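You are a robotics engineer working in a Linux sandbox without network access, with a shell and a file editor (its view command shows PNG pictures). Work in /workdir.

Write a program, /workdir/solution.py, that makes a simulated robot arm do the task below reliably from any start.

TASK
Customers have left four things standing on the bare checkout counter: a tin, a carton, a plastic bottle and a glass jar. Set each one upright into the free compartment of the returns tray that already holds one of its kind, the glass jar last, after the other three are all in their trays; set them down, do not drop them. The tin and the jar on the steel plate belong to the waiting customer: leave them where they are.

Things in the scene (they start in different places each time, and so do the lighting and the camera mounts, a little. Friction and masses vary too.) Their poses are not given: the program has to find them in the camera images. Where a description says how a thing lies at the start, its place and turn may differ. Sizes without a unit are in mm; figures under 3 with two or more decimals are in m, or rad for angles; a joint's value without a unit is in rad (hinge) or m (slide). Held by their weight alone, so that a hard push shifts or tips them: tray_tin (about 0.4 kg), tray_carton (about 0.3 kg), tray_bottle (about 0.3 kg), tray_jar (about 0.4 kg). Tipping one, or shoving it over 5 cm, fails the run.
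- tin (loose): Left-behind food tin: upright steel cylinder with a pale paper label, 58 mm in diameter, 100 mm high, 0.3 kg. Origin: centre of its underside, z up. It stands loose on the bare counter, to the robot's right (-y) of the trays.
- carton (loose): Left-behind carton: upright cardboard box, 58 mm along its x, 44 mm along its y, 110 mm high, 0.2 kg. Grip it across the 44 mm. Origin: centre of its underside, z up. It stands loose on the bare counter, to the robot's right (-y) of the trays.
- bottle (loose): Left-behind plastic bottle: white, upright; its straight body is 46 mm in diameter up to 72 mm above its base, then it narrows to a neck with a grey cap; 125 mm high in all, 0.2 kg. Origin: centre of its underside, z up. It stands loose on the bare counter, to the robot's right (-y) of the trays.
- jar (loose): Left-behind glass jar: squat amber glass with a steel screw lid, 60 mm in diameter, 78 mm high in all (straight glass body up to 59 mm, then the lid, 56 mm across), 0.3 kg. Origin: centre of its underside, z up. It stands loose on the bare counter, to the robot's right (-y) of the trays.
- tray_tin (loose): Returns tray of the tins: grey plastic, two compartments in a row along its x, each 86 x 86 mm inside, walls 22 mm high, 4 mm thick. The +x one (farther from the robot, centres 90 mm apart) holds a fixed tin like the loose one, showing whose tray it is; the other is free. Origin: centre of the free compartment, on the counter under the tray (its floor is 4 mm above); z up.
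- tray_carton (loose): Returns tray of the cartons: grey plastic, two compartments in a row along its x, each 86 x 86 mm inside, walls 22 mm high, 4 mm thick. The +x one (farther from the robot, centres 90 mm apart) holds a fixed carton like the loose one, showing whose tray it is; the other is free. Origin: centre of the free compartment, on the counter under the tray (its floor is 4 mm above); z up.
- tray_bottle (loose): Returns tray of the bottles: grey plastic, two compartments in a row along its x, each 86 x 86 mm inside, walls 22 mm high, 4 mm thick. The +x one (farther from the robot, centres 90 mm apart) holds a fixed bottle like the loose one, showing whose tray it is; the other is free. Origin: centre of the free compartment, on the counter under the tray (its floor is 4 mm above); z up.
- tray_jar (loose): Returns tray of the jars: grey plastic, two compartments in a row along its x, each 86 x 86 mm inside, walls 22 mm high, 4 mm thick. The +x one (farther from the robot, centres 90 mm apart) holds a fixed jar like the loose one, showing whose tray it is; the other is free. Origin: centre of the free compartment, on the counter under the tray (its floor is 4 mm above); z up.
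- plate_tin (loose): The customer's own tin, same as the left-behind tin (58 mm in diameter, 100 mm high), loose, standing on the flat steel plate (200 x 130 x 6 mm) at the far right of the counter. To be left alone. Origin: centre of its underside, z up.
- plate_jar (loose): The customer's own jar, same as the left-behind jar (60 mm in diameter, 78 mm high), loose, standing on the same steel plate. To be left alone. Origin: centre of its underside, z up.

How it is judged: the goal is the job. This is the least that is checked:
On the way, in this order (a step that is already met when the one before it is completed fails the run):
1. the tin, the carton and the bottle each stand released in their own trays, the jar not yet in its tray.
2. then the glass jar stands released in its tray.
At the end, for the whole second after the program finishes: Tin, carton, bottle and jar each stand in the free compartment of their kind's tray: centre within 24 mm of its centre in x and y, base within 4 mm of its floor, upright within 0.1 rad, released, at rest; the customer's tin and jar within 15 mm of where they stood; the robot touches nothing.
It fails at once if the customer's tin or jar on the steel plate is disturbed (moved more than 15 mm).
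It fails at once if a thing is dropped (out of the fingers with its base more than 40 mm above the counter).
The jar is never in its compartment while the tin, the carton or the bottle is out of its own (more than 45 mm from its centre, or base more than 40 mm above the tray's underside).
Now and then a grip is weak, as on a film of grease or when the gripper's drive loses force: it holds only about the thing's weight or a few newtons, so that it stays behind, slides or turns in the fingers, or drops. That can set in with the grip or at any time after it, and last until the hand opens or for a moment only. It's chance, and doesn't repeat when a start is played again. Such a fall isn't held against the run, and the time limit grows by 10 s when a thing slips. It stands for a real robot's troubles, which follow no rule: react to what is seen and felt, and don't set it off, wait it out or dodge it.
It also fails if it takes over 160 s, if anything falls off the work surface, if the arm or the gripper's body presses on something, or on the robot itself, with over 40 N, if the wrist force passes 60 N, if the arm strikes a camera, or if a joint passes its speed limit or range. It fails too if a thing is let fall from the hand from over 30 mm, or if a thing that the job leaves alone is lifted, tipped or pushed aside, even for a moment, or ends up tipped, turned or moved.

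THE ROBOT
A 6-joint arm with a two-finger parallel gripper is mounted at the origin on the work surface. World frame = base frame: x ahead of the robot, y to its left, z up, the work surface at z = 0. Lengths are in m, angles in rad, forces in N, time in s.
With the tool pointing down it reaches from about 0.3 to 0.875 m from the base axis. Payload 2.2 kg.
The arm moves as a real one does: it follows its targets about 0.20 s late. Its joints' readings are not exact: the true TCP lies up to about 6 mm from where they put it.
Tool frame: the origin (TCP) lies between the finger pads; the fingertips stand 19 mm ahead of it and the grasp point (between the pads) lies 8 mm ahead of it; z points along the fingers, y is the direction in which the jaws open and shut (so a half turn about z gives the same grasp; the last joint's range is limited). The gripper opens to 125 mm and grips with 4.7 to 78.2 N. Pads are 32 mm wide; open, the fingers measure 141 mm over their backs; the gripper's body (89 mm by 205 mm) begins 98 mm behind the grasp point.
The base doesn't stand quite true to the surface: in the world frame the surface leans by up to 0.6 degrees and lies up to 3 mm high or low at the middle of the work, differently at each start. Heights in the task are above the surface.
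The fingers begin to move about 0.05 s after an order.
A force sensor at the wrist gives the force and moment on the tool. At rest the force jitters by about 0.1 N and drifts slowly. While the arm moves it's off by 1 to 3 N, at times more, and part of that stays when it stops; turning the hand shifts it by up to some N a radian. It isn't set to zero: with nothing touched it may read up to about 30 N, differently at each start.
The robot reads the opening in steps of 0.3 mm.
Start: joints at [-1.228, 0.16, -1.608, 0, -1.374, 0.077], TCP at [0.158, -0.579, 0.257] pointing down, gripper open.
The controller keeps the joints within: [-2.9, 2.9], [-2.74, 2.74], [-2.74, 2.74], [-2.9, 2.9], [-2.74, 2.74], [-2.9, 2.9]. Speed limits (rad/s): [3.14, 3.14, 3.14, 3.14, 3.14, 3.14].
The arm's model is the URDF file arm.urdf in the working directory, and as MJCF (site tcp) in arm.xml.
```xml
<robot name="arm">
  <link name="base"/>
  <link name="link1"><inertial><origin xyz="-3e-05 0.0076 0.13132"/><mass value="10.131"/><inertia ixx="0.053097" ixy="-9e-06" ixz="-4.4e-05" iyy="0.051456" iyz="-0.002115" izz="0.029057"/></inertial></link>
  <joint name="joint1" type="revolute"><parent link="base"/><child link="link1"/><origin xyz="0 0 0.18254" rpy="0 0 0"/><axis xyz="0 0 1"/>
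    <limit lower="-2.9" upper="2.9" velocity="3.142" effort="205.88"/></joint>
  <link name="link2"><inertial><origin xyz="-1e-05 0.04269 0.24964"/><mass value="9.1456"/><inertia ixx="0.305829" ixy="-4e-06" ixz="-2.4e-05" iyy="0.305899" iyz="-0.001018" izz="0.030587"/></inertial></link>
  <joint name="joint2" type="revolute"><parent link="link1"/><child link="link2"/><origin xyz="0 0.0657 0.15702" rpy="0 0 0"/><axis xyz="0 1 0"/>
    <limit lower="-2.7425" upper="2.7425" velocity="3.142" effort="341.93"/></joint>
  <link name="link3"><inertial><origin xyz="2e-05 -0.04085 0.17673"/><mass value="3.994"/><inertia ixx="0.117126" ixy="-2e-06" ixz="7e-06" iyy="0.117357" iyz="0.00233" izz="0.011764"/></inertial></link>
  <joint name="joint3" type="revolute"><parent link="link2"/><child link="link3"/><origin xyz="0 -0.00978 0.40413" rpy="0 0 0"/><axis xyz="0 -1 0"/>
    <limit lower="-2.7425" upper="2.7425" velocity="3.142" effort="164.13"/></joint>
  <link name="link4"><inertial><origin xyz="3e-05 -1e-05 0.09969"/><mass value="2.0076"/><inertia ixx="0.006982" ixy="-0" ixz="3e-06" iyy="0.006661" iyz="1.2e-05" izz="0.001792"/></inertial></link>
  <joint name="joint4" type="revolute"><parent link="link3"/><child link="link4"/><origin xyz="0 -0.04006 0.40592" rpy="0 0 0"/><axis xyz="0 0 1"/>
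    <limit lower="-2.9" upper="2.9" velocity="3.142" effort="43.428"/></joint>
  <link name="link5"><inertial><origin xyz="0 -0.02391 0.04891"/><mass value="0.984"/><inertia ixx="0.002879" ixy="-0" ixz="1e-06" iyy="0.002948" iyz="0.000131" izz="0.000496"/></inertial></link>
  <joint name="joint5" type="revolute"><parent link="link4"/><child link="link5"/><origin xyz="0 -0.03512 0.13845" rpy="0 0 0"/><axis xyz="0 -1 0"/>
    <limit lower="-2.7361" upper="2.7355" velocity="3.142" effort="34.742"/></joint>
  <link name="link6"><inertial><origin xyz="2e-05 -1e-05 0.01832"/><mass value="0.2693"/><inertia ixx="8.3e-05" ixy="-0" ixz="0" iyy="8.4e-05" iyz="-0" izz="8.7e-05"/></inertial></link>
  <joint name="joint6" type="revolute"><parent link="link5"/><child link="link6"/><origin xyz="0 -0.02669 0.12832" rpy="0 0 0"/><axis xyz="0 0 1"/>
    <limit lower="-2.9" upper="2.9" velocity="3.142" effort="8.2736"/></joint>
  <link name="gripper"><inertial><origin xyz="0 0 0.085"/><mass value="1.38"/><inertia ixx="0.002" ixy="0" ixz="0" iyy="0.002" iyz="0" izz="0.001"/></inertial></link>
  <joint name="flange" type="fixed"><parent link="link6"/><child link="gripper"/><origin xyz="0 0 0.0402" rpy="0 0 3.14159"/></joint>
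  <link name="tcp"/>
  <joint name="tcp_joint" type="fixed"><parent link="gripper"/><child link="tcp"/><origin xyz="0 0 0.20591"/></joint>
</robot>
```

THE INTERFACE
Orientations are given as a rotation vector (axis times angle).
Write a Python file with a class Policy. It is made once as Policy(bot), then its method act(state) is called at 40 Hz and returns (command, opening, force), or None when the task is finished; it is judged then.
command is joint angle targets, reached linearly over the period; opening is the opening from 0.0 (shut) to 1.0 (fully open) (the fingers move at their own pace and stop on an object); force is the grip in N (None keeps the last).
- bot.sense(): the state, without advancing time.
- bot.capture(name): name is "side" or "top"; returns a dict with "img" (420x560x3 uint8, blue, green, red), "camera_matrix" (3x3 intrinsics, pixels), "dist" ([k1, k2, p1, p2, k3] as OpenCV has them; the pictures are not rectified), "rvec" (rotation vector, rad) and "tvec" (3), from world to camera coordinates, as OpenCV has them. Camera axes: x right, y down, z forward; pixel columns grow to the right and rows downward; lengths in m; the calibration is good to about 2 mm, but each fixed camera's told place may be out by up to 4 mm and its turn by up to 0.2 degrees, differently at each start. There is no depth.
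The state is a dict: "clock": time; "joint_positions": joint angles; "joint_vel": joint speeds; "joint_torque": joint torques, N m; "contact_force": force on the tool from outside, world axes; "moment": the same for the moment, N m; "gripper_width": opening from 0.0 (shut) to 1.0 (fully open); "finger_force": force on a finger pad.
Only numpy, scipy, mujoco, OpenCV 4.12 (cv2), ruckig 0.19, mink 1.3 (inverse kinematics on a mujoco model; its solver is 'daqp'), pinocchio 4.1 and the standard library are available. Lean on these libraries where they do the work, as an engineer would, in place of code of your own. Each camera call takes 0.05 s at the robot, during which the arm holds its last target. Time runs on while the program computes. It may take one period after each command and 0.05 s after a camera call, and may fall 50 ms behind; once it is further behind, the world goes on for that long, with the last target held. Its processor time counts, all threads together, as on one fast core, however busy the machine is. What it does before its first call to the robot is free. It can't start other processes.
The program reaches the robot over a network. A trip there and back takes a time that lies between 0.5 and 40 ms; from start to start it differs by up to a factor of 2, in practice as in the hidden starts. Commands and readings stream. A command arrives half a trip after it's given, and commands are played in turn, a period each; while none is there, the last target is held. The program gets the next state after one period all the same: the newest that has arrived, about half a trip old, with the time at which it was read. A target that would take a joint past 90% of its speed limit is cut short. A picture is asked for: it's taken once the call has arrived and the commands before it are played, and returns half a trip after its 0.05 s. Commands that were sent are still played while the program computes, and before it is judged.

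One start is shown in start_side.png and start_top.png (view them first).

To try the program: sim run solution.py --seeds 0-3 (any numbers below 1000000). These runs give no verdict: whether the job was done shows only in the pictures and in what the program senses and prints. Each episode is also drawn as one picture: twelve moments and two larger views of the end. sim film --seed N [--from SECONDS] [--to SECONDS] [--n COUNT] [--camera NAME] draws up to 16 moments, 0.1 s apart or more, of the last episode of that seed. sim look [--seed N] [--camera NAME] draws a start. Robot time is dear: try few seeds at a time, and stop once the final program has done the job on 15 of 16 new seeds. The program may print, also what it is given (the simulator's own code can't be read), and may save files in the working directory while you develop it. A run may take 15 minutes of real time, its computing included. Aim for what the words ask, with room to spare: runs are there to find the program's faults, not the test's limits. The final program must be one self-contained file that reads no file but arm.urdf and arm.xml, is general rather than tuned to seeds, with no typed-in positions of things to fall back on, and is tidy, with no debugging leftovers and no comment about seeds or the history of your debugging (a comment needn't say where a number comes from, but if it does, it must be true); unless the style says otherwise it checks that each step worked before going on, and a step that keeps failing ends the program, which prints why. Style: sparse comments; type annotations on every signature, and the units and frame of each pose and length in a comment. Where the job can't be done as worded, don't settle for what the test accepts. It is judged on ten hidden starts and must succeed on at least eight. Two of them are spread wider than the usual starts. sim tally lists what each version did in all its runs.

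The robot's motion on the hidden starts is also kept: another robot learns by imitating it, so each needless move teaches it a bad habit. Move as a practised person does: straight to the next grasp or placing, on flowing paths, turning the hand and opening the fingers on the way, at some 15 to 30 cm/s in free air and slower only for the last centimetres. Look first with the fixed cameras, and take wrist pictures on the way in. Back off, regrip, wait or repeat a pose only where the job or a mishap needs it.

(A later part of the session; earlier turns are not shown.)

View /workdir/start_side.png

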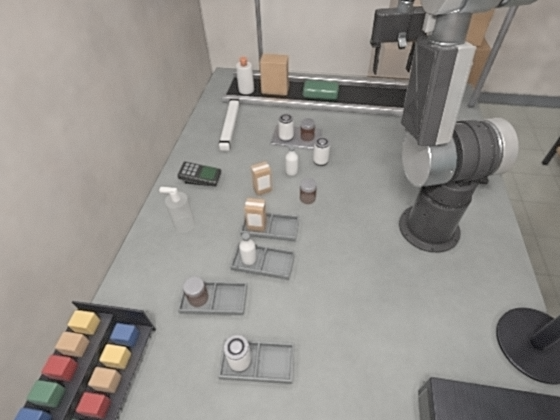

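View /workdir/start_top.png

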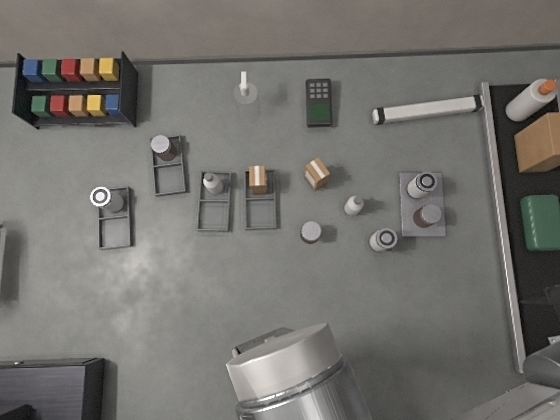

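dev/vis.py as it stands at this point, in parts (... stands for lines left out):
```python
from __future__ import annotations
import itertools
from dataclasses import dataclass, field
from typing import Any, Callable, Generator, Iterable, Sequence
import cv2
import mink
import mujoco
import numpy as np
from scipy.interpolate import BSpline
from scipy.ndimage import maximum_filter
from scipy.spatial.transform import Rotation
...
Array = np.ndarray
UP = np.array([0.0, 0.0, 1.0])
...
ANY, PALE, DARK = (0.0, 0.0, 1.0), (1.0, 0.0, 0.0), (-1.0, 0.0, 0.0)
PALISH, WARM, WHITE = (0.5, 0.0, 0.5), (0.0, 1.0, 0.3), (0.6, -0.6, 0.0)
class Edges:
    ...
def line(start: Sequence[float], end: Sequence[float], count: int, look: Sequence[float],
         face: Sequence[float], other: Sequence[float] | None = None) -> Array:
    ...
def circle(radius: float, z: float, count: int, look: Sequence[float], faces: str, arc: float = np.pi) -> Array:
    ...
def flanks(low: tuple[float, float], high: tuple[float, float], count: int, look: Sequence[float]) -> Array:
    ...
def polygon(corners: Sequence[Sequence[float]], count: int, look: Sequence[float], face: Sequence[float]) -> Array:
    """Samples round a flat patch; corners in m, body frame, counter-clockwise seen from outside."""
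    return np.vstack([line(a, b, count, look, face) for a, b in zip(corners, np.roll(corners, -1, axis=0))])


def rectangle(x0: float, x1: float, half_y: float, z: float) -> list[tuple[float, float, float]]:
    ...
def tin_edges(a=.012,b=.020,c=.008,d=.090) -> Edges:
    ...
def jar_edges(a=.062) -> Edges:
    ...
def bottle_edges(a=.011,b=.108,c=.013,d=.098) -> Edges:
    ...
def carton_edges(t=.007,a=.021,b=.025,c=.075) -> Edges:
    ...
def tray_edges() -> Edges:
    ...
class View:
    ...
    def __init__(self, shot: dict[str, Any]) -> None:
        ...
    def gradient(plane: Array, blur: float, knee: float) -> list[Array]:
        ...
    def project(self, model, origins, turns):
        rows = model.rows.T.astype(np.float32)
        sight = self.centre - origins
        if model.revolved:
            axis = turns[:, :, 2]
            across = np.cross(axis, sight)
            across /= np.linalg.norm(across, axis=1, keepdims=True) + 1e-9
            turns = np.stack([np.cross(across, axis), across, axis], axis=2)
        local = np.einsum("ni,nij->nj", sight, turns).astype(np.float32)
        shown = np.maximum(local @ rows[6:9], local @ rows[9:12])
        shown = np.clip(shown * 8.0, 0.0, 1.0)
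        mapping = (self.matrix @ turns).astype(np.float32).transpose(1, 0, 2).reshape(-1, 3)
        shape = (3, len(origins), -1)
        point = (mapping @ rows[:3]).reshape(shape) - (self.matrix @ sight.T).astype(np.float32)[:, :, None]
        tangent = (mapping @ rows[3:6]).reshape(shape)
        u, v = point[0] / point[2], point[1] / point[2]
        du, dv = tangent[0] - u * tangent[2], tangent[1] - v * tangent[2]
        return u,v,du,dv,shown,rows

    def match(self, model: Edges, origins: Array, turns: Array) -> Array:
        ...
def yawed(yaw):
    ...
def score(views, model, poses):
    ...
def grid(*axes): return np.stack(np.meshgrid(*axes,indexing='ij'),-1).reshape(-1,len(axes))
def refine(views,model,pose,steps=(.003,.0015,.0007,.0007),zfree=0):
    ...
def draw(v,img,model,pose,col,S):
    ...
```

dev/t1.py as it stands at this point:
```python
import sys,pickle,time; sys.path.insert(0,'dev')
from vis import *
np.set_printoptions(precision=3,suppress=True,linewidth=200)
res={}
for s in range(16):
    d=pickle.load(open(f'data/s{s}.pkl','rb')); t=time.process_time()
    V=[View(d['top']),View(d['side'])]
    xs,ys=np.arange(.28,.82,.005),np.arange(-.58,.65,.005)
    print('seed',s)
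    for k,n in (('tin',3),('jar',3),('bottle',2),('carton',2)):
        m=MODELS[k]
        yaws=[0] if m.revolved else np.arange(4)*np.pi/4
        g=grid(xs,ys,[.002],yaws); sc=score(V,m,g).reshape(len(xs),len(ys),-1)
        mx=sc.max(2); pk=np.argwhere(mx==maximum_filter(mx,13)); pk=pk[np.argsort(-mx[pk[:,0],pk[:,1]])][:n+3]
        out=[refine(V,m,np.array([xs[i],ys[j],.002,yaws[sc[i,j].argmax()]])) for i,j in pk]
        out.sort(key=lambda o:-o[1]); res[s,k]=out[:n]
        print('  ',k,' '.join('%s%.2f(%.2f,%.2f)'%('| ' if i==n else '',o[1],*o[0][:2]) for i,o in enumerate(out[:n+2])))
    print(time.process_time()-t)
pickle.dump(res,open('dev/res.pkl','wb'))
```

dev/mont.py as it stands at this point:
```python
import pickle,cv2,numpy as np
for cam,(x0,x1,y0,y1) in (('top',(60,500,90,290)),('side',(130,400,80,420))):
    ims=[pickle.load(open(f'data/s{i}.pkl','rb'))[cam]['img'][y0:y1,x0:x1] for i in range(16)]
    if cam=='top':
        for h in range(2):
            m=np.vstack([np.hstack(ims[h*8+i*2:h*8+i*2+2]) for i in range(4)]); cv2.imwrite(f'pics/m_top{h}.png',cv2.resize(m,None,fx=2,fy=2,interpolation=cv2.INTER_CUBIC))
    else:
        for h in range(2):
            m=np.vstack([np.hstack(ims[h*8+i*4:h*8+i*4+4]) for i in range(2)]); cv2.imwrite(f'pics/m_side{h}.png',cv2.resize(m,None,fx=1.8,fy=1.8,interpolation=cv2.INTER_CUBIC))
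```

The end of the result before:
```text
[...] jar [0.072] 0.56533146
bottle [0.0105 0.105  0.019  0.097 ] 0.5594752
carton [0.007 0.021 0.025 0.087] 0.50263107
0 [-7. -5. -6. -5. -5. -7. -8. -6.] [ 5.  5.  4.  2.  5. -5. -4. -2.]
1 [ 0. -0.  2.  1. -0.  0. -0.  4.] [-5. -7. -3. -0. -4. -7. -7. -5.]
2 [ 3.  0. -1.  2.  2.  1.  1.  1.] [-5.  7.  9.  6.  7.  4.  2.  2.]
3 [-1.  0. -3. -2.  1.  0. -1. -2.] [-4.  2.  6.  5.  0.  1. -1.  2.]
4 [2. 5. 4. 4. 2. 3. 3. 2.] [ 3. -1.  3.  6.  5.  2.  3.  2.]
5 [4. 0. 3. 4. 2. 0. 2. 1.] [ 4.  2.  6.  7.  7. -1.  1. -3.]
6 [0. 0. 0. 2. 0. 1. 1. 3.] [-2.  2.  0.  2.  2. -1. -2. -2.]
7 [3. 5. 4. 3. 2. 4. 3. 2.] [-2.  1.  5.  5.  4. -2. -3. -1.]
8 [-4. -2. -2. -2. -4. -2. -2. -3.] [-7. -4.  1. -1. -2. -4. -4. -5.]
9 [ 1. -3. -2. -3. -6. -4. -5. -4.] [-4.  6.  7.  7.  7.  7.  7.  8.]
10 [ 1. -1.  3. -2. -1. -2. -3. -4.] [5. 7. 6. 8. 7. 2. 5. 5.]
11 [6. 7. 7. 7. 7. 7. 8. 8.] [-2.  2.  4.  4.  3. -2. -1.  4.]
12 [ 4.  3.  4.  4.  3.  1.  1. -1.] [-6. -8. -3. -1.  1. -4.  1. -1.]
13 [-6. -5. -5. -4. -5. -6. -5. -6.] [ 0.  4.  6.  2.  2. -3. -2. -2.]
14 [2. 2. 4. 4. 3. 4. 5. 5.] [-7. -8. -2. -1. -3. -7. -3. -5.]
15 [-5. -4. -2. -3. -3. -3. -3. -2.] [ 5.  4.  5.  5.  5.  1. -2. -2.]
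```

```bash
cd /workdir; cat > dev/p1.py <<'E'
"""Puts the tin, the carton, the bottle and, last, the jar into their returns trays.

Lengths are in m, angles in rad, forces in N, times in s. The world frame is the robot's base frame.
"""
from __future__ import annotations

import itertools
from dataclasses import dataclass
from typing import Any, Callable, Generator, Iterator, Sequence

import cv2
import mink
import mujoco
import numpy as np
from scipy.ndimage import uniform_filter1d
from scipy.spatial.transform import Rotation

cv2.setNumThreads(1)

Array = np.ndarray
Numbers = Sequence[float]
UP = np.array([0.0, 0.0, 1.0])


class Failure(Exception):
    """The job cannot go on."""


@dataclass(frozen=True)
class Pose:
    place: Array  # m, in the parent frame
    turn: Array  # rotation matrix, own frame to parent frame

    def __matmul__(self, other: Pose) -> Pose:
        return Pose(self.place + self.turn @ other.place, self.turn @ other.turn)

    def inverse(self) -> Pose:
        return Pose(-self.turn.T @ self.place, self.turn.T)

    def shifted(self, offset: Array) -> Pose:
        """offset in m, parent frame."""
        return Pose(self.place + offset, self.turn)


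def spin(axis: Numbers, angle: float | Array) -> Array:
    """Rotation matrix, or one for each angle (rad), about a unit axis."""
    return Rotation.from_rotvec(np.multiply.outer(angle, axis)).as_matrix()


def grid(*axes: Numbers) -> Array:
    return np.stack(np.meshgrid(*axes, indexing="ij"), axis=-1).reshape(-1, len(axes))


# ---------------------------------------------------------------- what the things look like

# The look of an edge: weights of (brighter on its left, redder on its left, contrast of either sign).
ANY, PALE, DARK = (0.0, 0.0, 1.0), (1.0, 0.0, 0.0), (-1.0, 0.0, 0.0)
PALISH, DARKISH = (0.4, 0.0, 0.6), (-0.5, 0.0, 0.5)
AMBER, BROWN, WHITE = (-0.3, 1.0, 0.0), (0.0, 1.0, 0.3), (0.6, -0.6, 0.0)


def line(start: Numbers, end: Numbers, count: int, look: Numbers, face: Numbers) -> Array:
    """Samples of a straight edge (m, body frame): point, tangent, two face normals and look in each row."""
    step = np.subtract(end, start)
    points = np.add(start, np.outer((np.arange(count) + 0.5) / count, step))
    return np.hstack([points, np.tile(np.concatenate([step, face, face, look]), (count, 1))])


def circle(radius: float, z: float, count: int, look: Numbers, faces: str) -> Array:
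    """Samples of a circle about z (m, body frame) where faces meet: t(op), b(ottom), s(ide). Left is inside."""
    angle = 2 * np.pi * (np.arange(count) + 0.5) / count
    out = np.c_[np.cos(angle), np.sin(angle), np.zeros(count)]
    normal = {"s": out, "t": np.tile(UP, (count, 1)), "b": np.tile(-UP, (count, 1))}
    return np.hstack([radius * out + z * UP, np.cross(UP, out), normal[faces[0]], normal[faces[-1]],
                      np.tile(look, (count, 1))])


def flanks(low: Numbers, high: Numbers, count: int, look: Numbers) -> Array:
    """Both outlines, seen from +x, of a round side between two (radius, z) in m, body frame. Left is inside."""
    return np.vstack([line((0, low[0], low[1]), (0, high[0], high[1]), count, look, (1, 0, 0)),
                      line((0, -high[0], high[1]), (0, -low[0], low[1]), count, look, (1, 0, 0))])


def polygon(corners: Sequence[Numbers], count: int, look: Numbers, face: Numbers) -> Array:
    """Samples round a flat patch; corners in m, body frame, counter-clockwise seen from outside."""
    return np.vstack([line(a, b, count, look, face) for a, b in zip(corners, np.roll(corners, -1, axis=0))])


def rectangle(x: float, half_x: float, half_y: float, z: float) -> Array:
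    """Corners in m, body frame, counter-clockwise seen from above; its sides face the ways in SIDES."""
    return np.array([(x + i * half_x, j * half_y, z) for i, j in ((-1, -1), (1, -1), (1, 1), (-1, 1))])


SIDES = np.array([(0, -1, 0), (1, 0, 0), (0, 1, 0), (-1, 0, 0)])


def tin_edges() -> Array:
    lid = [circle(0.013, 0.100, 10, PALE, "t"), circle(0.0215, 0.100, 14, DARK, "t")]
    rims = [circle(0.029, 0.100, 14, ANY, "ts"), circle(0.029, 0.0, 8, ANY, "b")]
    label = [circle(0.029, 0.011, 12, PALISH, "s"), circle(0.029, 0.090, 12, DARKISH, "s")]
    return np.vstack(lid + rims + label + [flanks((0.029, 0.011), (0.029, 0.090), 5, PALISH)])


def jar_edges() -> Array:
    return np.vstack([circle(0.028, 0.078, 16, ANY, "ts"), circle(0.028, 0.068, 14, np.negative(AMBER), "s"),
                      circle(0.030, 0.002, 18, AMBER, "sb"), flanks((0.030, 0.0), (0.030, 0.059), 4, AMBER)])


def bottle_edges() -> Array:
    return np.vstack([circle(0.023, 0.001, 16, PALISH, "sb"), flanks((0.023, 0.0), (0.023, 0.072), 6, PALISH),
                      flanks((0.023, 0.078), (0.017, 0.097), 3, PALISH),
                      circle(0.0115, 0.106, 12, DARK, "s"), circle(0.012, 0.125, 8, ANY, "t")])


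def carton_edges() -> Array:
    top, bottom = rectangle(0, 0.029, 0.022, 0.110), rectangle(0, 0.029, 0.022, 0.0)
    rows = [polygon(top, 4, BROWN, UP), polygon(bottom[::-1], 4, BROWN, -UP)]
    for i, face in enumerate(SIDES):
        j = (i + 1) % 4
        rows.append(polygon([bottom[i], bottom[j], top[j], top[i]], 3, BROWN, face))
    for s in (-1, 1):
        tape = line((s * 0.027, s * 0.007, 0.110), (-s * 0.027, s * 0.007, 0.110), 6, WHITE, UP)
        label = [(s * x, s * 0.022, z) for x, z in ((0.022, 0.024), (-0.022, 0.024), (-0.022, 0.087), (0.022, 0.087))]
        rows += [tape, polygon(label, 2, WHITE, (0, s, 0))]
    return np.vstack(rows)


def tray_edges() -> Array:
    """The frame is that of the fixed thing in the tray: on the floor, the free compartment at -x."""
    rows = []
    rim, foot = rectangle(-0.045, 0.092, 0.047, 0.018), rectangle(-0.045, 0.092, 0.047, -0.004)
    for i, face in enumerate(SIDES):
        j, count = (i + 1) % 4, (10, 3, 10, 6)[i]
        rows += [line(rim[i], rim[j], count, ANY, UP), line(foot[i], foot[j], count, DARKISH, face)]
        for x, z, count, look in ((-0.090, 0.018, 6, DARKISH), (0.0, 0.018, 3, DARKISH), (-0.090, 0.0, 6, PALISH)):
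            inner = rectangle(x, 0.043, 0.043, z)
            rows.append(line(inner[i], inner[j], count, look, -face))
    return np.vstack(rows)


@dataclass(frozen=True)
class Shape:
    """Lengths in m, in the shape's frame: origin at the centre of the underside, z up."""
    edges: Array
    size: tuple[float, float, float]  # along x, y (the gripped width) and z
    is_round: bool = False
    grip_height: float = 0.0


SHAPES = {
    "carton": Shape(carton_edges(), (0.058, 0.044, 0.110), False, 0.070),
    "jar": Shape(jar_edges(), (0.060, 0.060, 0.078), True, 0.045),
    "tin": Shape(tin_edges(), (0.058, 0.058, 0.100), True, 0.064),
    "bottle": Shape(bottle_edges(), (0.046, 0.046, 0.125), True, 0.056),
}
TRAY = Shape(tray_edges(), (0.184, 0.094, 0.022))
PLATE = Shape(polygon(rectangle(0, 0.100, 0.065, 0.0), 12, ANY, UP), (0.200, 0.130, 0.006))
TRAY_FLOOR = 0.004  # m above the counter
TRAY_PITCH = 0.090  # m from the free compartment to the filled one, along the tray's x


@dataclass
class Thing:
    kind: str
    pose: Pose  # world frame
    score: float = 0.0  # how well its edges matched the pictures

    @property
    def shape(self) -> Shape:
        return SHAPES[self.kind]

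    @property
    def centre(self) -> Array:
        """m, world frame."""
        return self.pose.place + self.pose.turn[:, 2] * self.shape.size[2] / 2

    @property
    def upright(self) -> bool:
        return bool(self.pose.turn[2, 2] > 0.9)

    def hull(self) -> Array:
        """Points round its two ends, m, world frame."""
        x, y, z = self.shape.size
        ends = [circle(x / 2, h, 12, ANY, "s")[:, :3] if self.shape.is_round else rectangle(0, x / 2, y / 2, h)
                for h in (0.0, z)]
        return self.pose.place + np.vstack(ends) @ self.pose.turn.T


# ---------------------------------------------------------------- finding them in the pictures

class View:
    """One rectified picture, as gradient maps of brightness and redness, with its camera."""

    def __init__(self, shot: dict[str, Any], offset: Array) -> None:
        """offset corrects the camera's told place: m, world frame."""
        intrinsics, turn = shot["camera_matrix"], cv2.Rodrigues(shot["rvec"])[0]
        self.centre = offset - turn.T @ shot["tvec"]  # m, world frame
        self.matrix = intrinsics @ turn
        self.picture = cv2.undistort(shot["img"], intrinsics, shot["dist"])
        blue, green, red = cv2.split(cv2.log(self.picture.astype(np.float32) + 12.0))
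        self.maps = cv2.merge(self.gradient((blue + green + red) / 3, 0.6, 0.035)
                              + self.gradient(red - (blue + green) / 2, 0.9, 0.025))

    @staticmethod
    def gradient(plane: Array, blur: float, knee: float) -> list[Array]:
        """Its length saturates above knee (per pixel), so that faint edges count too."""
        plane = cv2.GaussianBlur(plane, (0, 0), blur)
        gx, gy = (cv2.Scharr(plane, -1, dx, 1 - dx, scale=1 / 32) for dx in (1, 0))
        size = cv2.magnitude(gx, gy) + knee
        return [gx / size, gy / size]

    def pixels(self, points: Array) -> Array:
        """points in m, world frame."""
        rays = (points - self.centre) @ self.matrix.T
        return (rays[:, :2] / rays[:, 2:]).astype(np.float32)

    def blank(self, points: Array) -> None:
        """Removes the edges within the outline of points (m, world frame)."""
        outline = cv2.convexHull(np.round(self.pixels(points)).astype(np.int32))
        cv2.fillConvexPoly(self.maps, outline, (0, 0, 0, 0))
        cv2.polylines(self.maps, [outline], True, (0, 0, 0, 0), 2)

    def busyness(self, points: Array) -> Array:
        """How much edge there is round each point (m, world frame)."""
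        strength = cv2.blur(cv2.transform(self.maps ** 2, np.ones((1, 4))), (21, 21))
        u, v = np.clip(self.pixels(points), 0, np.array(strength.shape[::-1]) - 1).astype(int).T
        return strength[v, u]

    def match(self, shape: Shape, places: Array, turns: Array) -> Array:
        """Score of each pose (m and rotation matrices, world frame): about 0 for nothing, 0.5 for a good match."""
        rows = shape.edges.T.astype(np.float32)
        sight = self.centre - places
        if shape.is_round:
            axis = turns[:, :, 2]
            across = np.cross(axis, sight)
            across /= np.linalg.norm(across, axis=1, keepdims=True) + 1e-9
            turns = np.stack([np.cross(across, axis), across, axis], axis=2)
        eye = np.einsum("ni,nij->nj", sight, turns).astype(np.float32)
        shown = np.clip(8.0 * np.maximum(eye @ rows[6:9], eye @ rows[9:12]), 0.0, 1.0)
        mapping = (self.matrix @ turns).astype(np.float32).transpose(1, 0, 2)
        point = mapping @ rows[:3] - (self.matrix @ sight.T).astype(np.float32)[:, :, None]
        tangent = mapping @ rows[3:6]
        u, v = point[0] / point[2], point[1] / point[2]
        du, dv = tangent[0] - u * tangent[2], tangent[1] - v * tangent[2]
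        lx, ly, rx, ry = cv2.split(cv2.remap(self.maps, u, v, cv2.INTER_LINEAR))
        light, red = lx * dv - ly * du, rx * dv - ry * du
        fit = rows[12] * light + rows[13] * red + rows[14] * (np.abs(light) - np.abs(lx * du + ly * dv))
        return (fit * shown / (np.sqrt(du * du + dv * dv) + 1e-9)).sum(axis=1) / shown.sum(axis=1)


def match(views: Sequence[View], shape: Shape, places: Array, turns: Array) -> Array:
    """Mean score over the views; places in m, world frame."""
    return np.concatenate([np.mean([v.match(shape, places[i:i + 600], turns[i:i + 600]) for v in views], axis=0)
                           for i in range(0, len(places), 600)])


def refine(views: Sequence[View], shape: Shape, pose: Pose) -> tuple[Pose, float]:
    """Best pose (world frame) near the given one, shifted over the counter and turned about the vertical."""
    turnable = not (shape.is_round and abs(pose.turn[2, 2]) > 0.9)
    per_metre = 2.0 / shape.size[0]  # rad of turn that move the outline as far as 1 m of shift
    score = 0.0
    for step in (0.003, 0.003, 0.0015, 0.0008):
        moves = grid((-step, 0, step), (-step, 0, step), (0,), (-step, 0, step) if turnable else (0,))
        places, turns = pose.place + moves[:, :3], spin(UP, moves[:, 3] * per_metre) @ pose.turn
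        scores = match(views, shape, places, turns)
        best = int(scores.argmax())
        pose, score = Pose(places[best], turns[best]), float(scores[best])
    return pose, score


def search(views: Sequence[View], kind: str, centres: Array, turns: Array, count: int) -> list[Thing]:
    """The best separate matches, best first, of each centre (m, world frame) with each turn."""
    shape = SHAPES[kind]
    centres, turns = np.repeat(centres, len(turns), axis=0), np.tile(turns, (len(centres), 1, 1))
    places = centres - turns[:, :, 2] * shape.size[2] / 2
    scores = match(views, shape, places, turns)
    found = []
    for _ in range(count):
        best = int(scores.argmax())
        found.append(Thing(kind, *refine(views, shape, Pose(places[best], turns[best]))))
        scores[np.linalg.norm(centres - centres[best], axis=1) < 0.04] = -1.0
    return sorted(found, key=lambda thing: -thing.score)


def standing_turns(shape: Shape) -> Array:
    return spin(UP, np.zeros(1) if shape.is_round else np.arange(6) * np.pi / 6)


def apart(spots: Array, things: Sequence[Thing], gap: float) -> Array:
    """The spots (m, world frame) farther than gap (m, over the counter) from every thing."""
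    for thing in things:
        spots = spots[np.linalg.norm((spots - thing.centre)[:, :2], axis=1) > gap]
    return spots


def fit_tray(views: Sequence[View], thing: Thing) -> tuple[Pose, float]:
    """The best tray round a thing, as the pose (world frame) of its filled compartment."""
    turns = spin(UP, np.linspace(-0.8, 0.8, 41))
    place = np.append(thing.pose.place[:2], TRAY_FLOOR)
    scores = match(views, TRAY, np.tile(place, (len(turns), 1)), turns)
    return refine(views, TRAY, Pose(place, turns[scores.argmax()]))


def fit_plate(views: Sequence[View], tin: Thing, jar: Thing) -> tuple[Pose, float]:
    """The best plate under a tin and a jar, as the pose (world frame) of its top's centre."""
    middle, row = (tin.pose.place + jar.pose.place) / 2, tin.pose.place - jar.pose.place
    return refine(views, PLATE, Pose(np.append(middle[:2], PLATE.size[2]), spin(UP, np.arctan2(row[1], row[0]))))


class Scene:
    """Where everything on the counter is, from the two fixed cameras."""

    def __init__(self, shots: Sequence[dict[str, Any]]) -> None:
        self.offsets = np.zeros((2, 3))  # m, world frame: corrections of the top and side cameras' places
        spots = grid(np.arange(0.20, 0.86, 0.005), np.arange(-0.62, 0.72, 0.005), (0.0,))
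        reach = np.linalg.norm(spots, axis=1)
        self.spots = spots[(reach > 0.28) & (reach < 0.95)]  # m, world frame: where a thing may be
        views = self.views(shots)
        busy = views[0].busyness(self.spots + 0.05 * UP)
        spots = self.spots[busy > np.quantile(busy, 0.6)]

        found: dict[str, list[Thing]] = {}
        for kind, count in (("carton", 2), ("jar", 3), ("tin", 3)):
            found[kind] = self.standing(views, kind, spots, count + 2)[:count]
            spots = apart(spots, found[kind], 0.045)
            self.blank(views, found[kind])
        known = [thing for things in found.values() for thing in things]
        self.align(self.views(shots), known)
        views = self.views(shots)
        for thing in known:
            thing.pose, thing.score = refine(views, thing.shape, thing.pose)
        bare = self.views(shots)
        self.blank(bare, known)
        found["bottle"] = self.standing(bare, "bottle", spots, 8)

        self.fixed: list[Thing] = []  # in the trays and on the plate
        self.slots: dict[str, Pose] = {}  # world frame: centre of each free compartment's floor
        for kind, things in found.items():
            fits = [fit_tray(views, thing) for thing in things]
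            best = int(np.argmax([score + 0.5 * thing.score for (_, score), thing in zip(fits, things)]))
            self.fixed.append(things.pop(best))
            tray, score = fits[best]
            self.dbg = getattr(self,'dbg',[])+[(kind,sorted([round(f[1],2) for f in fits])[::-1][:2],((tray.place-self.fixed[-1].pose.place)[:2]*1000).round(1))]
            if score < 0.12:
                raise Failure(f"no tray with a {kind} in it is to be seen")
            self.slots[kind] = tray.shifted(-TRAY_PITCH * tray.turn[:, 0])

        pairs = [(tin, jar) for tin in found["tin"] for jar in found["jar"]]
        self.dbg2=[round(fit_plate(views,*p)[1],2) for p in pairs],[np.linalg.norm(p[0].centre-p[1].centre).round(3) for p in pairs]
        customers = max(pairs, key=lambda pair: fit_plate(views, *pair)[1] - pair[0].centre[1] - pair[1].centre[1])
        self.plate = fit_plate(views, *customers)[0]  # world frame
        self.fixed += customers
        right_of_trays = min(slot.place[1] for slot in self.slots.values())  # m, world y
        self.loose: dict[str, Thing] = {}
        for kind, things in found.items():
            left = [thing for thing in things
                    if all(thing is not other for other in customers) and thing.centre[1] < right_of_trays]
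            if not left or left[0].score < 0.12:
                raise Failure(f"no loose {kind} is to be seen")
            self.loose[kind] = left[0]
            self.dbg3=[round(t.score,2) for t in left]

    def views(self, shots: Sequence[dict[str, Any]]) -> list[View]:
        return [View(shot, offset) for shot, offset in zip(shots, self.offsets)]

    @staticmethod
    def blank(views: Sequence[View], things: Sequence[Thing]) -> None:
        for view, thing in itertools.product(views, things):
            view.blank(thing.hull())

    @staticmethod
    def standing(views: Sequence[View], kind: str, spots: Array, count: int) -> list[Thing]:
        """The best upright matches on spots (m, world frame)."""
        shape = SHAPES[kind]
        return search(views, kind, spots + (shape.size[2] + TRAY_FLOOR) / 2 * UP, standing_turns(shape), count)

    def align(self, views: Sequence[View], things: Sequence[Thing]) -> None:
        """Shifts the cameras until they agree; along y, where the side one looks aslant, it gives way more."""
        top, side = ([refine([view], thing.shape, thing.pose)[0].place for thing in things] for view in views)
        gap = np.median(np.subtract(side, top), axis=0)  # m, world frame
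        share = np.array([0.5, 0.25, 0.0])
        self.offsets = np.array([share * gap, (share - 1.0) * gap])
E
cat > dev/t4.py <<'E'
import sys,pickle,time,glob; sys.path.insert(0,'dev')
from p1 import *
np.set_printoptions(precision=3,suppress=True,linewidth=200)
ims=[]
for s in range(16):
    d=pickle.load(open(f'data/s{s}.pkl','rb')); t=time.process_time()
    sh=[d['top'],d['side']]; S=Scene(sh)
    print(s,round(time.process_time()-t,2),S.dbg,S.dbg2,S.dbg3)
    v=S.views(sh)[0]; im=cv2.resize(v.picture,None,fx=2,fy=2,interpolation=cv2.INTER_CUBIC)
    def pl(P,c): cv2.polylines(im,[cv2.convexHull(((v.pixels(P)+.5)*2*16-8).astype(np.int32))],True,c,1,cv2.LINE_AA,4)
    col=dict(tin=(255,0,0),jar=(0,0,255),bottle=(0,255,0),carton=(0,255,255))
    for t in S.loose.values(): pl(t.hull(),col[t.kind])
    for k,p in S.slots.items(): pl(p.place+rectangle(0,.045,.045,.018)@p.turn.T,col[k])
    pl(S.plate.place+rectangle(0,.1,.065,0)@S.plate.turn.T,(255,0,255))
    ims.append(im[200:600,120:1000])
for h in range(2): cv2.imwrite(f'pics/m_top{h}.png',np.vstack([np.hstack(ims[h*8+i*2:h*8+i*2+2]) for i in range(4)]))
E
OMP_NUM_THREADS=1 python dev/t4.py | sed 's/np.float64//g;s/array//g'
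```

View /workdir/pics/m_top1.png

```text
0 2.2 [('carton', [0.46, 0.09], ([-0.7,  0. ])), ('jar', [0.47, 0.1], ([ 0. , -0.8])), ('tin', [0.52, 0.13], ([-1.5,  0. ])), ('bottle', [0.46, 0.14], ([5.2, 3.7]))] ([0.04, 0.04, 0.17, 0.05], [(0.209), (0.166), (0.109), (0.442)]) [0.53, 0.17, 0.14, 0.14]
1 2.09 [('carton', [0.49, 0.07], ([ 5.3, -1.5])), ('jar', [0.45, 0.09], ([-3. , -1.5])), ('tin', [0.35, 0.12], ([-3.7, -1.5])), ('bottle', [0.4, 0.24], ([ 7.5, -1.5]))] ([0.02, -0.01, 0.09, 0.32], [(0.204), (0.218), (0.337), (0.099)]) [0.37, 0.2, 0.17, 0.16]
2 1.94 [('carton', [0.42, 0.1], ([0. , 1.5])), ('jar', [0.4, 0.1], ([ 0. , -0.8])), ('tin', [0.41, 0.16], ([-1.5,  0. ])), ('bottle', [0.54, 0.25], ([0., 3.]))] ([0.1, 0.03, 0.26, 0.06], [(0.303), (0.096), (0.101), (0.408)]) [0.54, 0.18, 0.14]
3 1.52 [('carton', [0.38, 0.11], ([-0.8,  4.5])), ('jar', [0.42, 0.08], ([ 0.7, -3. ])), ('tin', [0.48, 0.12], ([-2.2,  0. ])), ('bottle', [0.46, 0.23], ([ 0. , -1.5]))] ([0.01, 0.01, 0.22, 0.04], [(0.236), (0.207), (0.109), (0.154)]) [0.41, 0.18, 0.17]
4 1.65 [('carton', [0.43, 0.1], ([-2.2,  1.5])), ('jar', [0.4, 0.08], ([-2.2,  3. ])), ('tin', [0.48, 0.13], ([6.8, 2.3])), ('bottle', [0.48, 0.19], ([4.5, 0.7]))] ([0.12, 0.3, 0.07, 0.03], [(0.316), (0.097), (0.106), (0.295)]) [0.4, 0.18, 0.16]
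5 1.9 [('carton', [0.44, 0.07], ([-2.3,  2.2])), ('jar', [0.49, 0.09], ([0., 0.])), ('tin', [0.5, 0.17], ([-1.5,  0. ])), ('bottle', [0.48, 0.22], ([-1.5,  3. ]))] ([0.29, 0.06, 0.04, 0.1], [(0.11), (0.336), (0.131), (0.258)]) [0.59, 0.18, 0.16, 0.14, 0.13]
6 1.89 [('carton', [0.5, 0.11], ([4.5, 0.7])), ('jar', [0.39, 0.08], ([-1.5,  3. ])), ('tin', [0.47, 0.12], ([ 4.5, -0.7])), ('bottle', [0.52, 0.12], ([3.7, 0. ]))] ([0.02, 0.09, 0.11, 0.16], [(0.09), (0.295), (0.329), (0.095)]) [0.43, 0.2, 0.16]
7 1.44 [('carton', [0.52, 0.13], ([-3. ,  0.8])), ('jar', [0.57, 0.1], ([-2.2,  1.5])), ('tin', [0.6, 0.1], ([-3.8,  1.5])), ('bottle', [0.48, 0.22], ([-3.7,  2.3]))] ([0.22, 0.05, 0.11, 0.04], [(0.088), (0.179), (0.251), (0.098)]) [0.3, 0.19]
8 1.29 [('carton', [0.4, 0.07], ([-3.8,  3. ])), ('jar', [0.4, 0.12], ([0. , 1.5])), ('tin', [0.45, 0.13], ([4.5, 3.7])), ('bottle', [0.33, 0.17], ([-0.7,  3. ]))] ([0.02, 0.11, -0.01, 0.28], [(0.148), (0.276), (0.121), (0.113)]) [0.34, 0.18, 0.18, 0.16]
9 1.58 [('carton', [0.42, 0.07], ([-0.7,  2.2])), ('jar', [0.45, 0.06], ([1.5, 0. ])), ('tin', [0.44, 0.11], ([-1.5, -2.3])), ('bottle', [0.44, 0.22], ([-2.3,  3.8]))] ([0.3, 0.08, 0.02, -0.02], [(0.091), (0.352), (0.137), (0.193)]) [0.38, 0.17, 0.15, 0.14]
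10 1.44 [('carton', [0.4, 0.06], ([-2.3,  1.5])), ('jar', [0.51, 0.1], ([0.7, 0. ])), ('tin', [0.43, 0.21], ([ 4.5, -0.7])), ('bottle', [0.36, 0.23], ([-3. ,  1.5]))] ([0.08, 0.05, 0.06, 0.37], [(0.139), (0.351), (0.29), (0.112)]) [0.53, 0.18, 0.18, 0.16]
11 1.33 [('carton', [0.43, 0.08], ([-1.5,  4.5])), ('jar', [0.42, 0.11], ([-0.7,  1.5])), ('tin', [0.46, 0.14], ([-1.5,  2.2])), ('bottle', [0.49, 0.16], ([-1.5,  2.2]))] ([0.07, -0.0, 0.14, 0.06], [(0.105), (0.213), (0.309), (0.194)]) [0.36, 0.17, 0.15, 0.14]
12 1.49 [('carton', [0.47, 0.07], ([0., 3.])), ('jar', [0.49, 0.06], ([0., 3.])), ('tin', [0.45, 0.07], ([-0.7,  2.2])), ('bottle', [0.4, 0.15], ([-3.7,  3. ]))] ([0.04, 0.04, -0.0, 0.32], [(0.144), (0.292), (0.351), (0.098)]) [0.3, 0.15, 0.14]
13 1.53 [('carton', [0.47, 0.04], ([-1.5, -1.5])), ('jar', [0.53, 0.12], ([-1.5,  0. ])), ('tin', [0.49, 0.16], ([-4.5,  3. ])), ('bottle', [0.57, 0.25], ([0., 0.]))] ([0.31, 0.02, 0.04, 0.03], [(0.113), (0.163), (0.2), (0.096)]) [0.5, 0.16, 0.16, 0.14, 0.14]
14 1.66 [('carton', [0.44, 0.12], ([-1.5,  3. ])), ('jar', [0.46, 0.08], ([-2.3,  3. ])), ('tin', [0.51, 0.09], ([-3. ,  4.5])), ('bottle', [0.5, 0.23], ([-4.5,  6. ]))] ([0.16, 0.05, 0.13, 0.01], [(0.103), (0.302), (0.143), (0.151)]) [0.2, 0.2, 0.18, 0.17, 0.16]
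15 1.29 [('carton', [0.47, 0.07], ([-1.5,  6. ])), ('jar', [0.5, 0.08], ([0., 0.])), ('tin', [0.5, 0.13], ([-3.,  0.])), ('bottle', [0.46, 0.22], ([0.7, 0. ]))] ([0.09, 0.02, 0.45, 0.03], [(0.35), (0.215), (0.096), (0.225)]) [0.17, 0.15, 0.15, 0.15]
```

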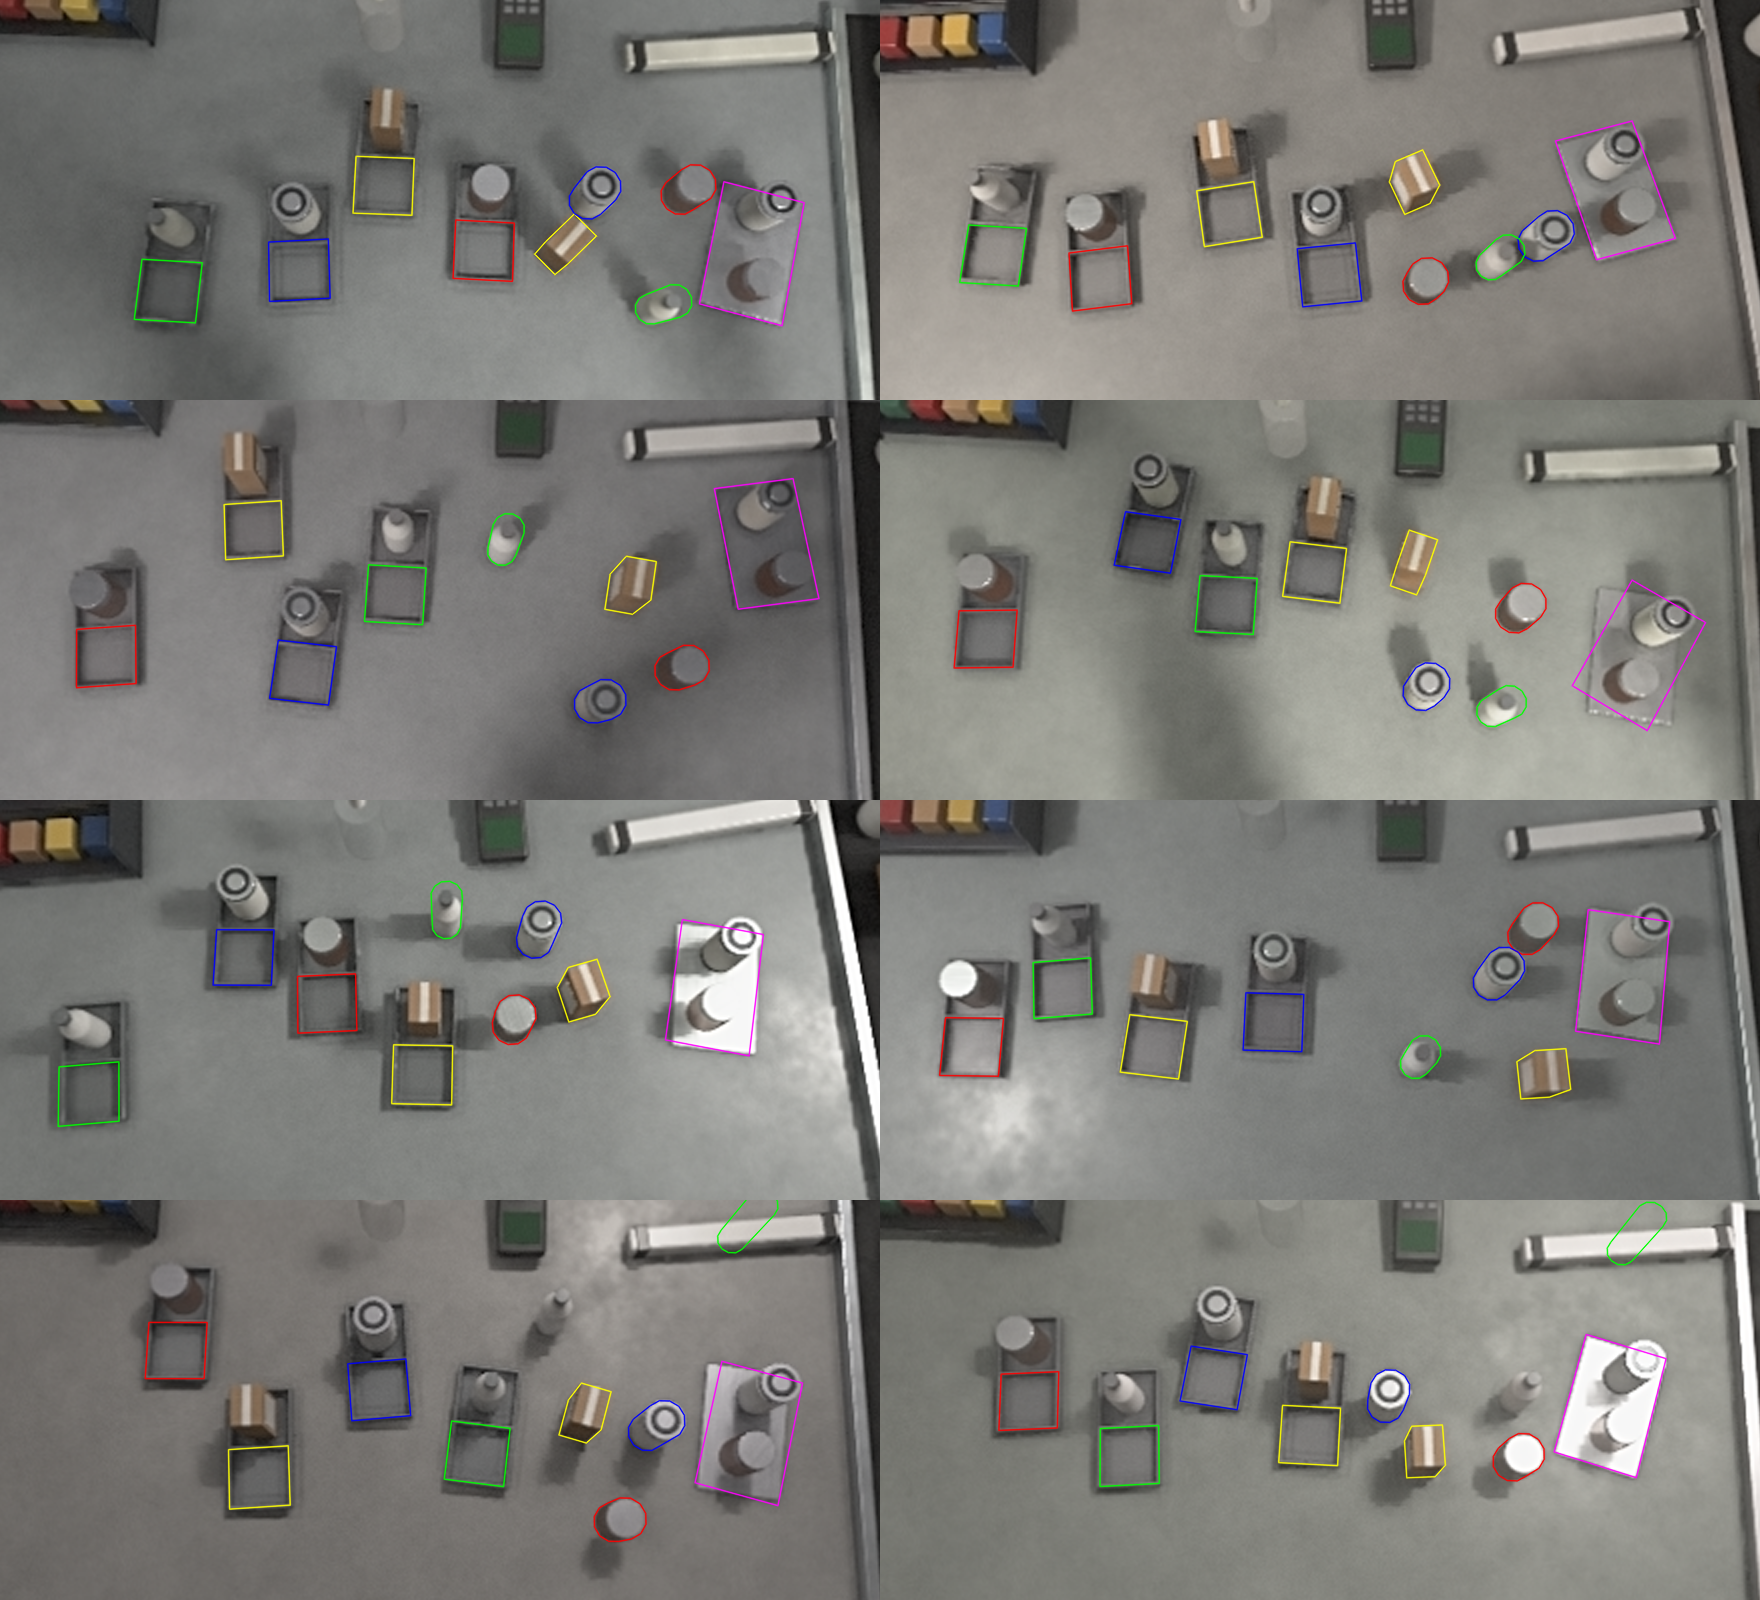

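```bash
cd /workdir; cat > dev/t5.py <<'E'
import sys,pickle,time,glob; sys.path.insert(0,'dev')
from p1 import *
import p1
D=[pickle.load(open(f'data/s{s}.pkl','rb')) for s in range(16)]
SS=[Scene([d['top'],d['side']]) for d in D]
for s,c in ((14,(.67,-.17)),(15,(.53,-.3))):
    S=SS[s]; V=S.views([D[s]['top'],D[s]['side']])
    S.loose['bottle']=S.standing(V,'bottle',S.spots[np.linalg.norm(S.spots[:,:2]-c,axis=1)<.04],1)[0]; print(S.loose['bottle'])
pickle.dump(SS,open('dev/SS.pkl','wb'))
def crop(v,c,P,S=8,h=24):
    u=v.pixels(c[None])[0].astype(int); im=cv2.resize(v.picture[u[1]-h:u[1]+h,u[0]-h:u[0]+h],None,fx=S,fy=S,interpolation=cv2.INTER_CUBIC)
    for q in v.pixels(P): cv2.circle(im,tuple(((q-u+h+.5)*S).astype(int)),1,(0,0,255),-1)
    return im
rows=[]
for c in (0,1):
  rows.append(np.hstack([crop(SS[s].views([D[s]['top'],D[s]['side']])[c],SS[s].loose['bottle'].centre,SS[s].loose['bottle'].hull()) for s in (7,8,12,14,15)]))
for c in (0,1):
  rows.append(np.hstack([crop(SS[s].views([D[s]['top'],D[s]['side']])[c],SS[s].slots[k].place,SS[s].slots[k].place+polygon(rectangle(0,.045,.045,.018),6,ANY,UP)[:,:3]@SS[s].slots[k].turn.T) for s,k in ((1,'bottle'),(4,'tin'),(0,'bottle'),(14,'bottle'),(13,'tin'))]))
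cv2.imwrite('pics/z.png',np.vstack(rows))
E
OMP_NUM_THREADS=1 python dev/t5.py
```

View /workdir/pics/z.png

```text
Thing(kind='bottle', pose=Pose(place=array([ 0.6557, -0.1677,  0.002 ]), turn=array([[1., 0., 0.],
       [0., 1., 0.],
       [0., 0., 1.]])), score=0.20299822092056274)
Thing(kind='bottle', pose=Pose(place=array([ 0.4935, -0.295 ,  0.002 ]), turn=array([[1., 0., 0.],
       [0., 1., 0.],
       [0., 0., 1.]])), score=0.17396223545074463)
```

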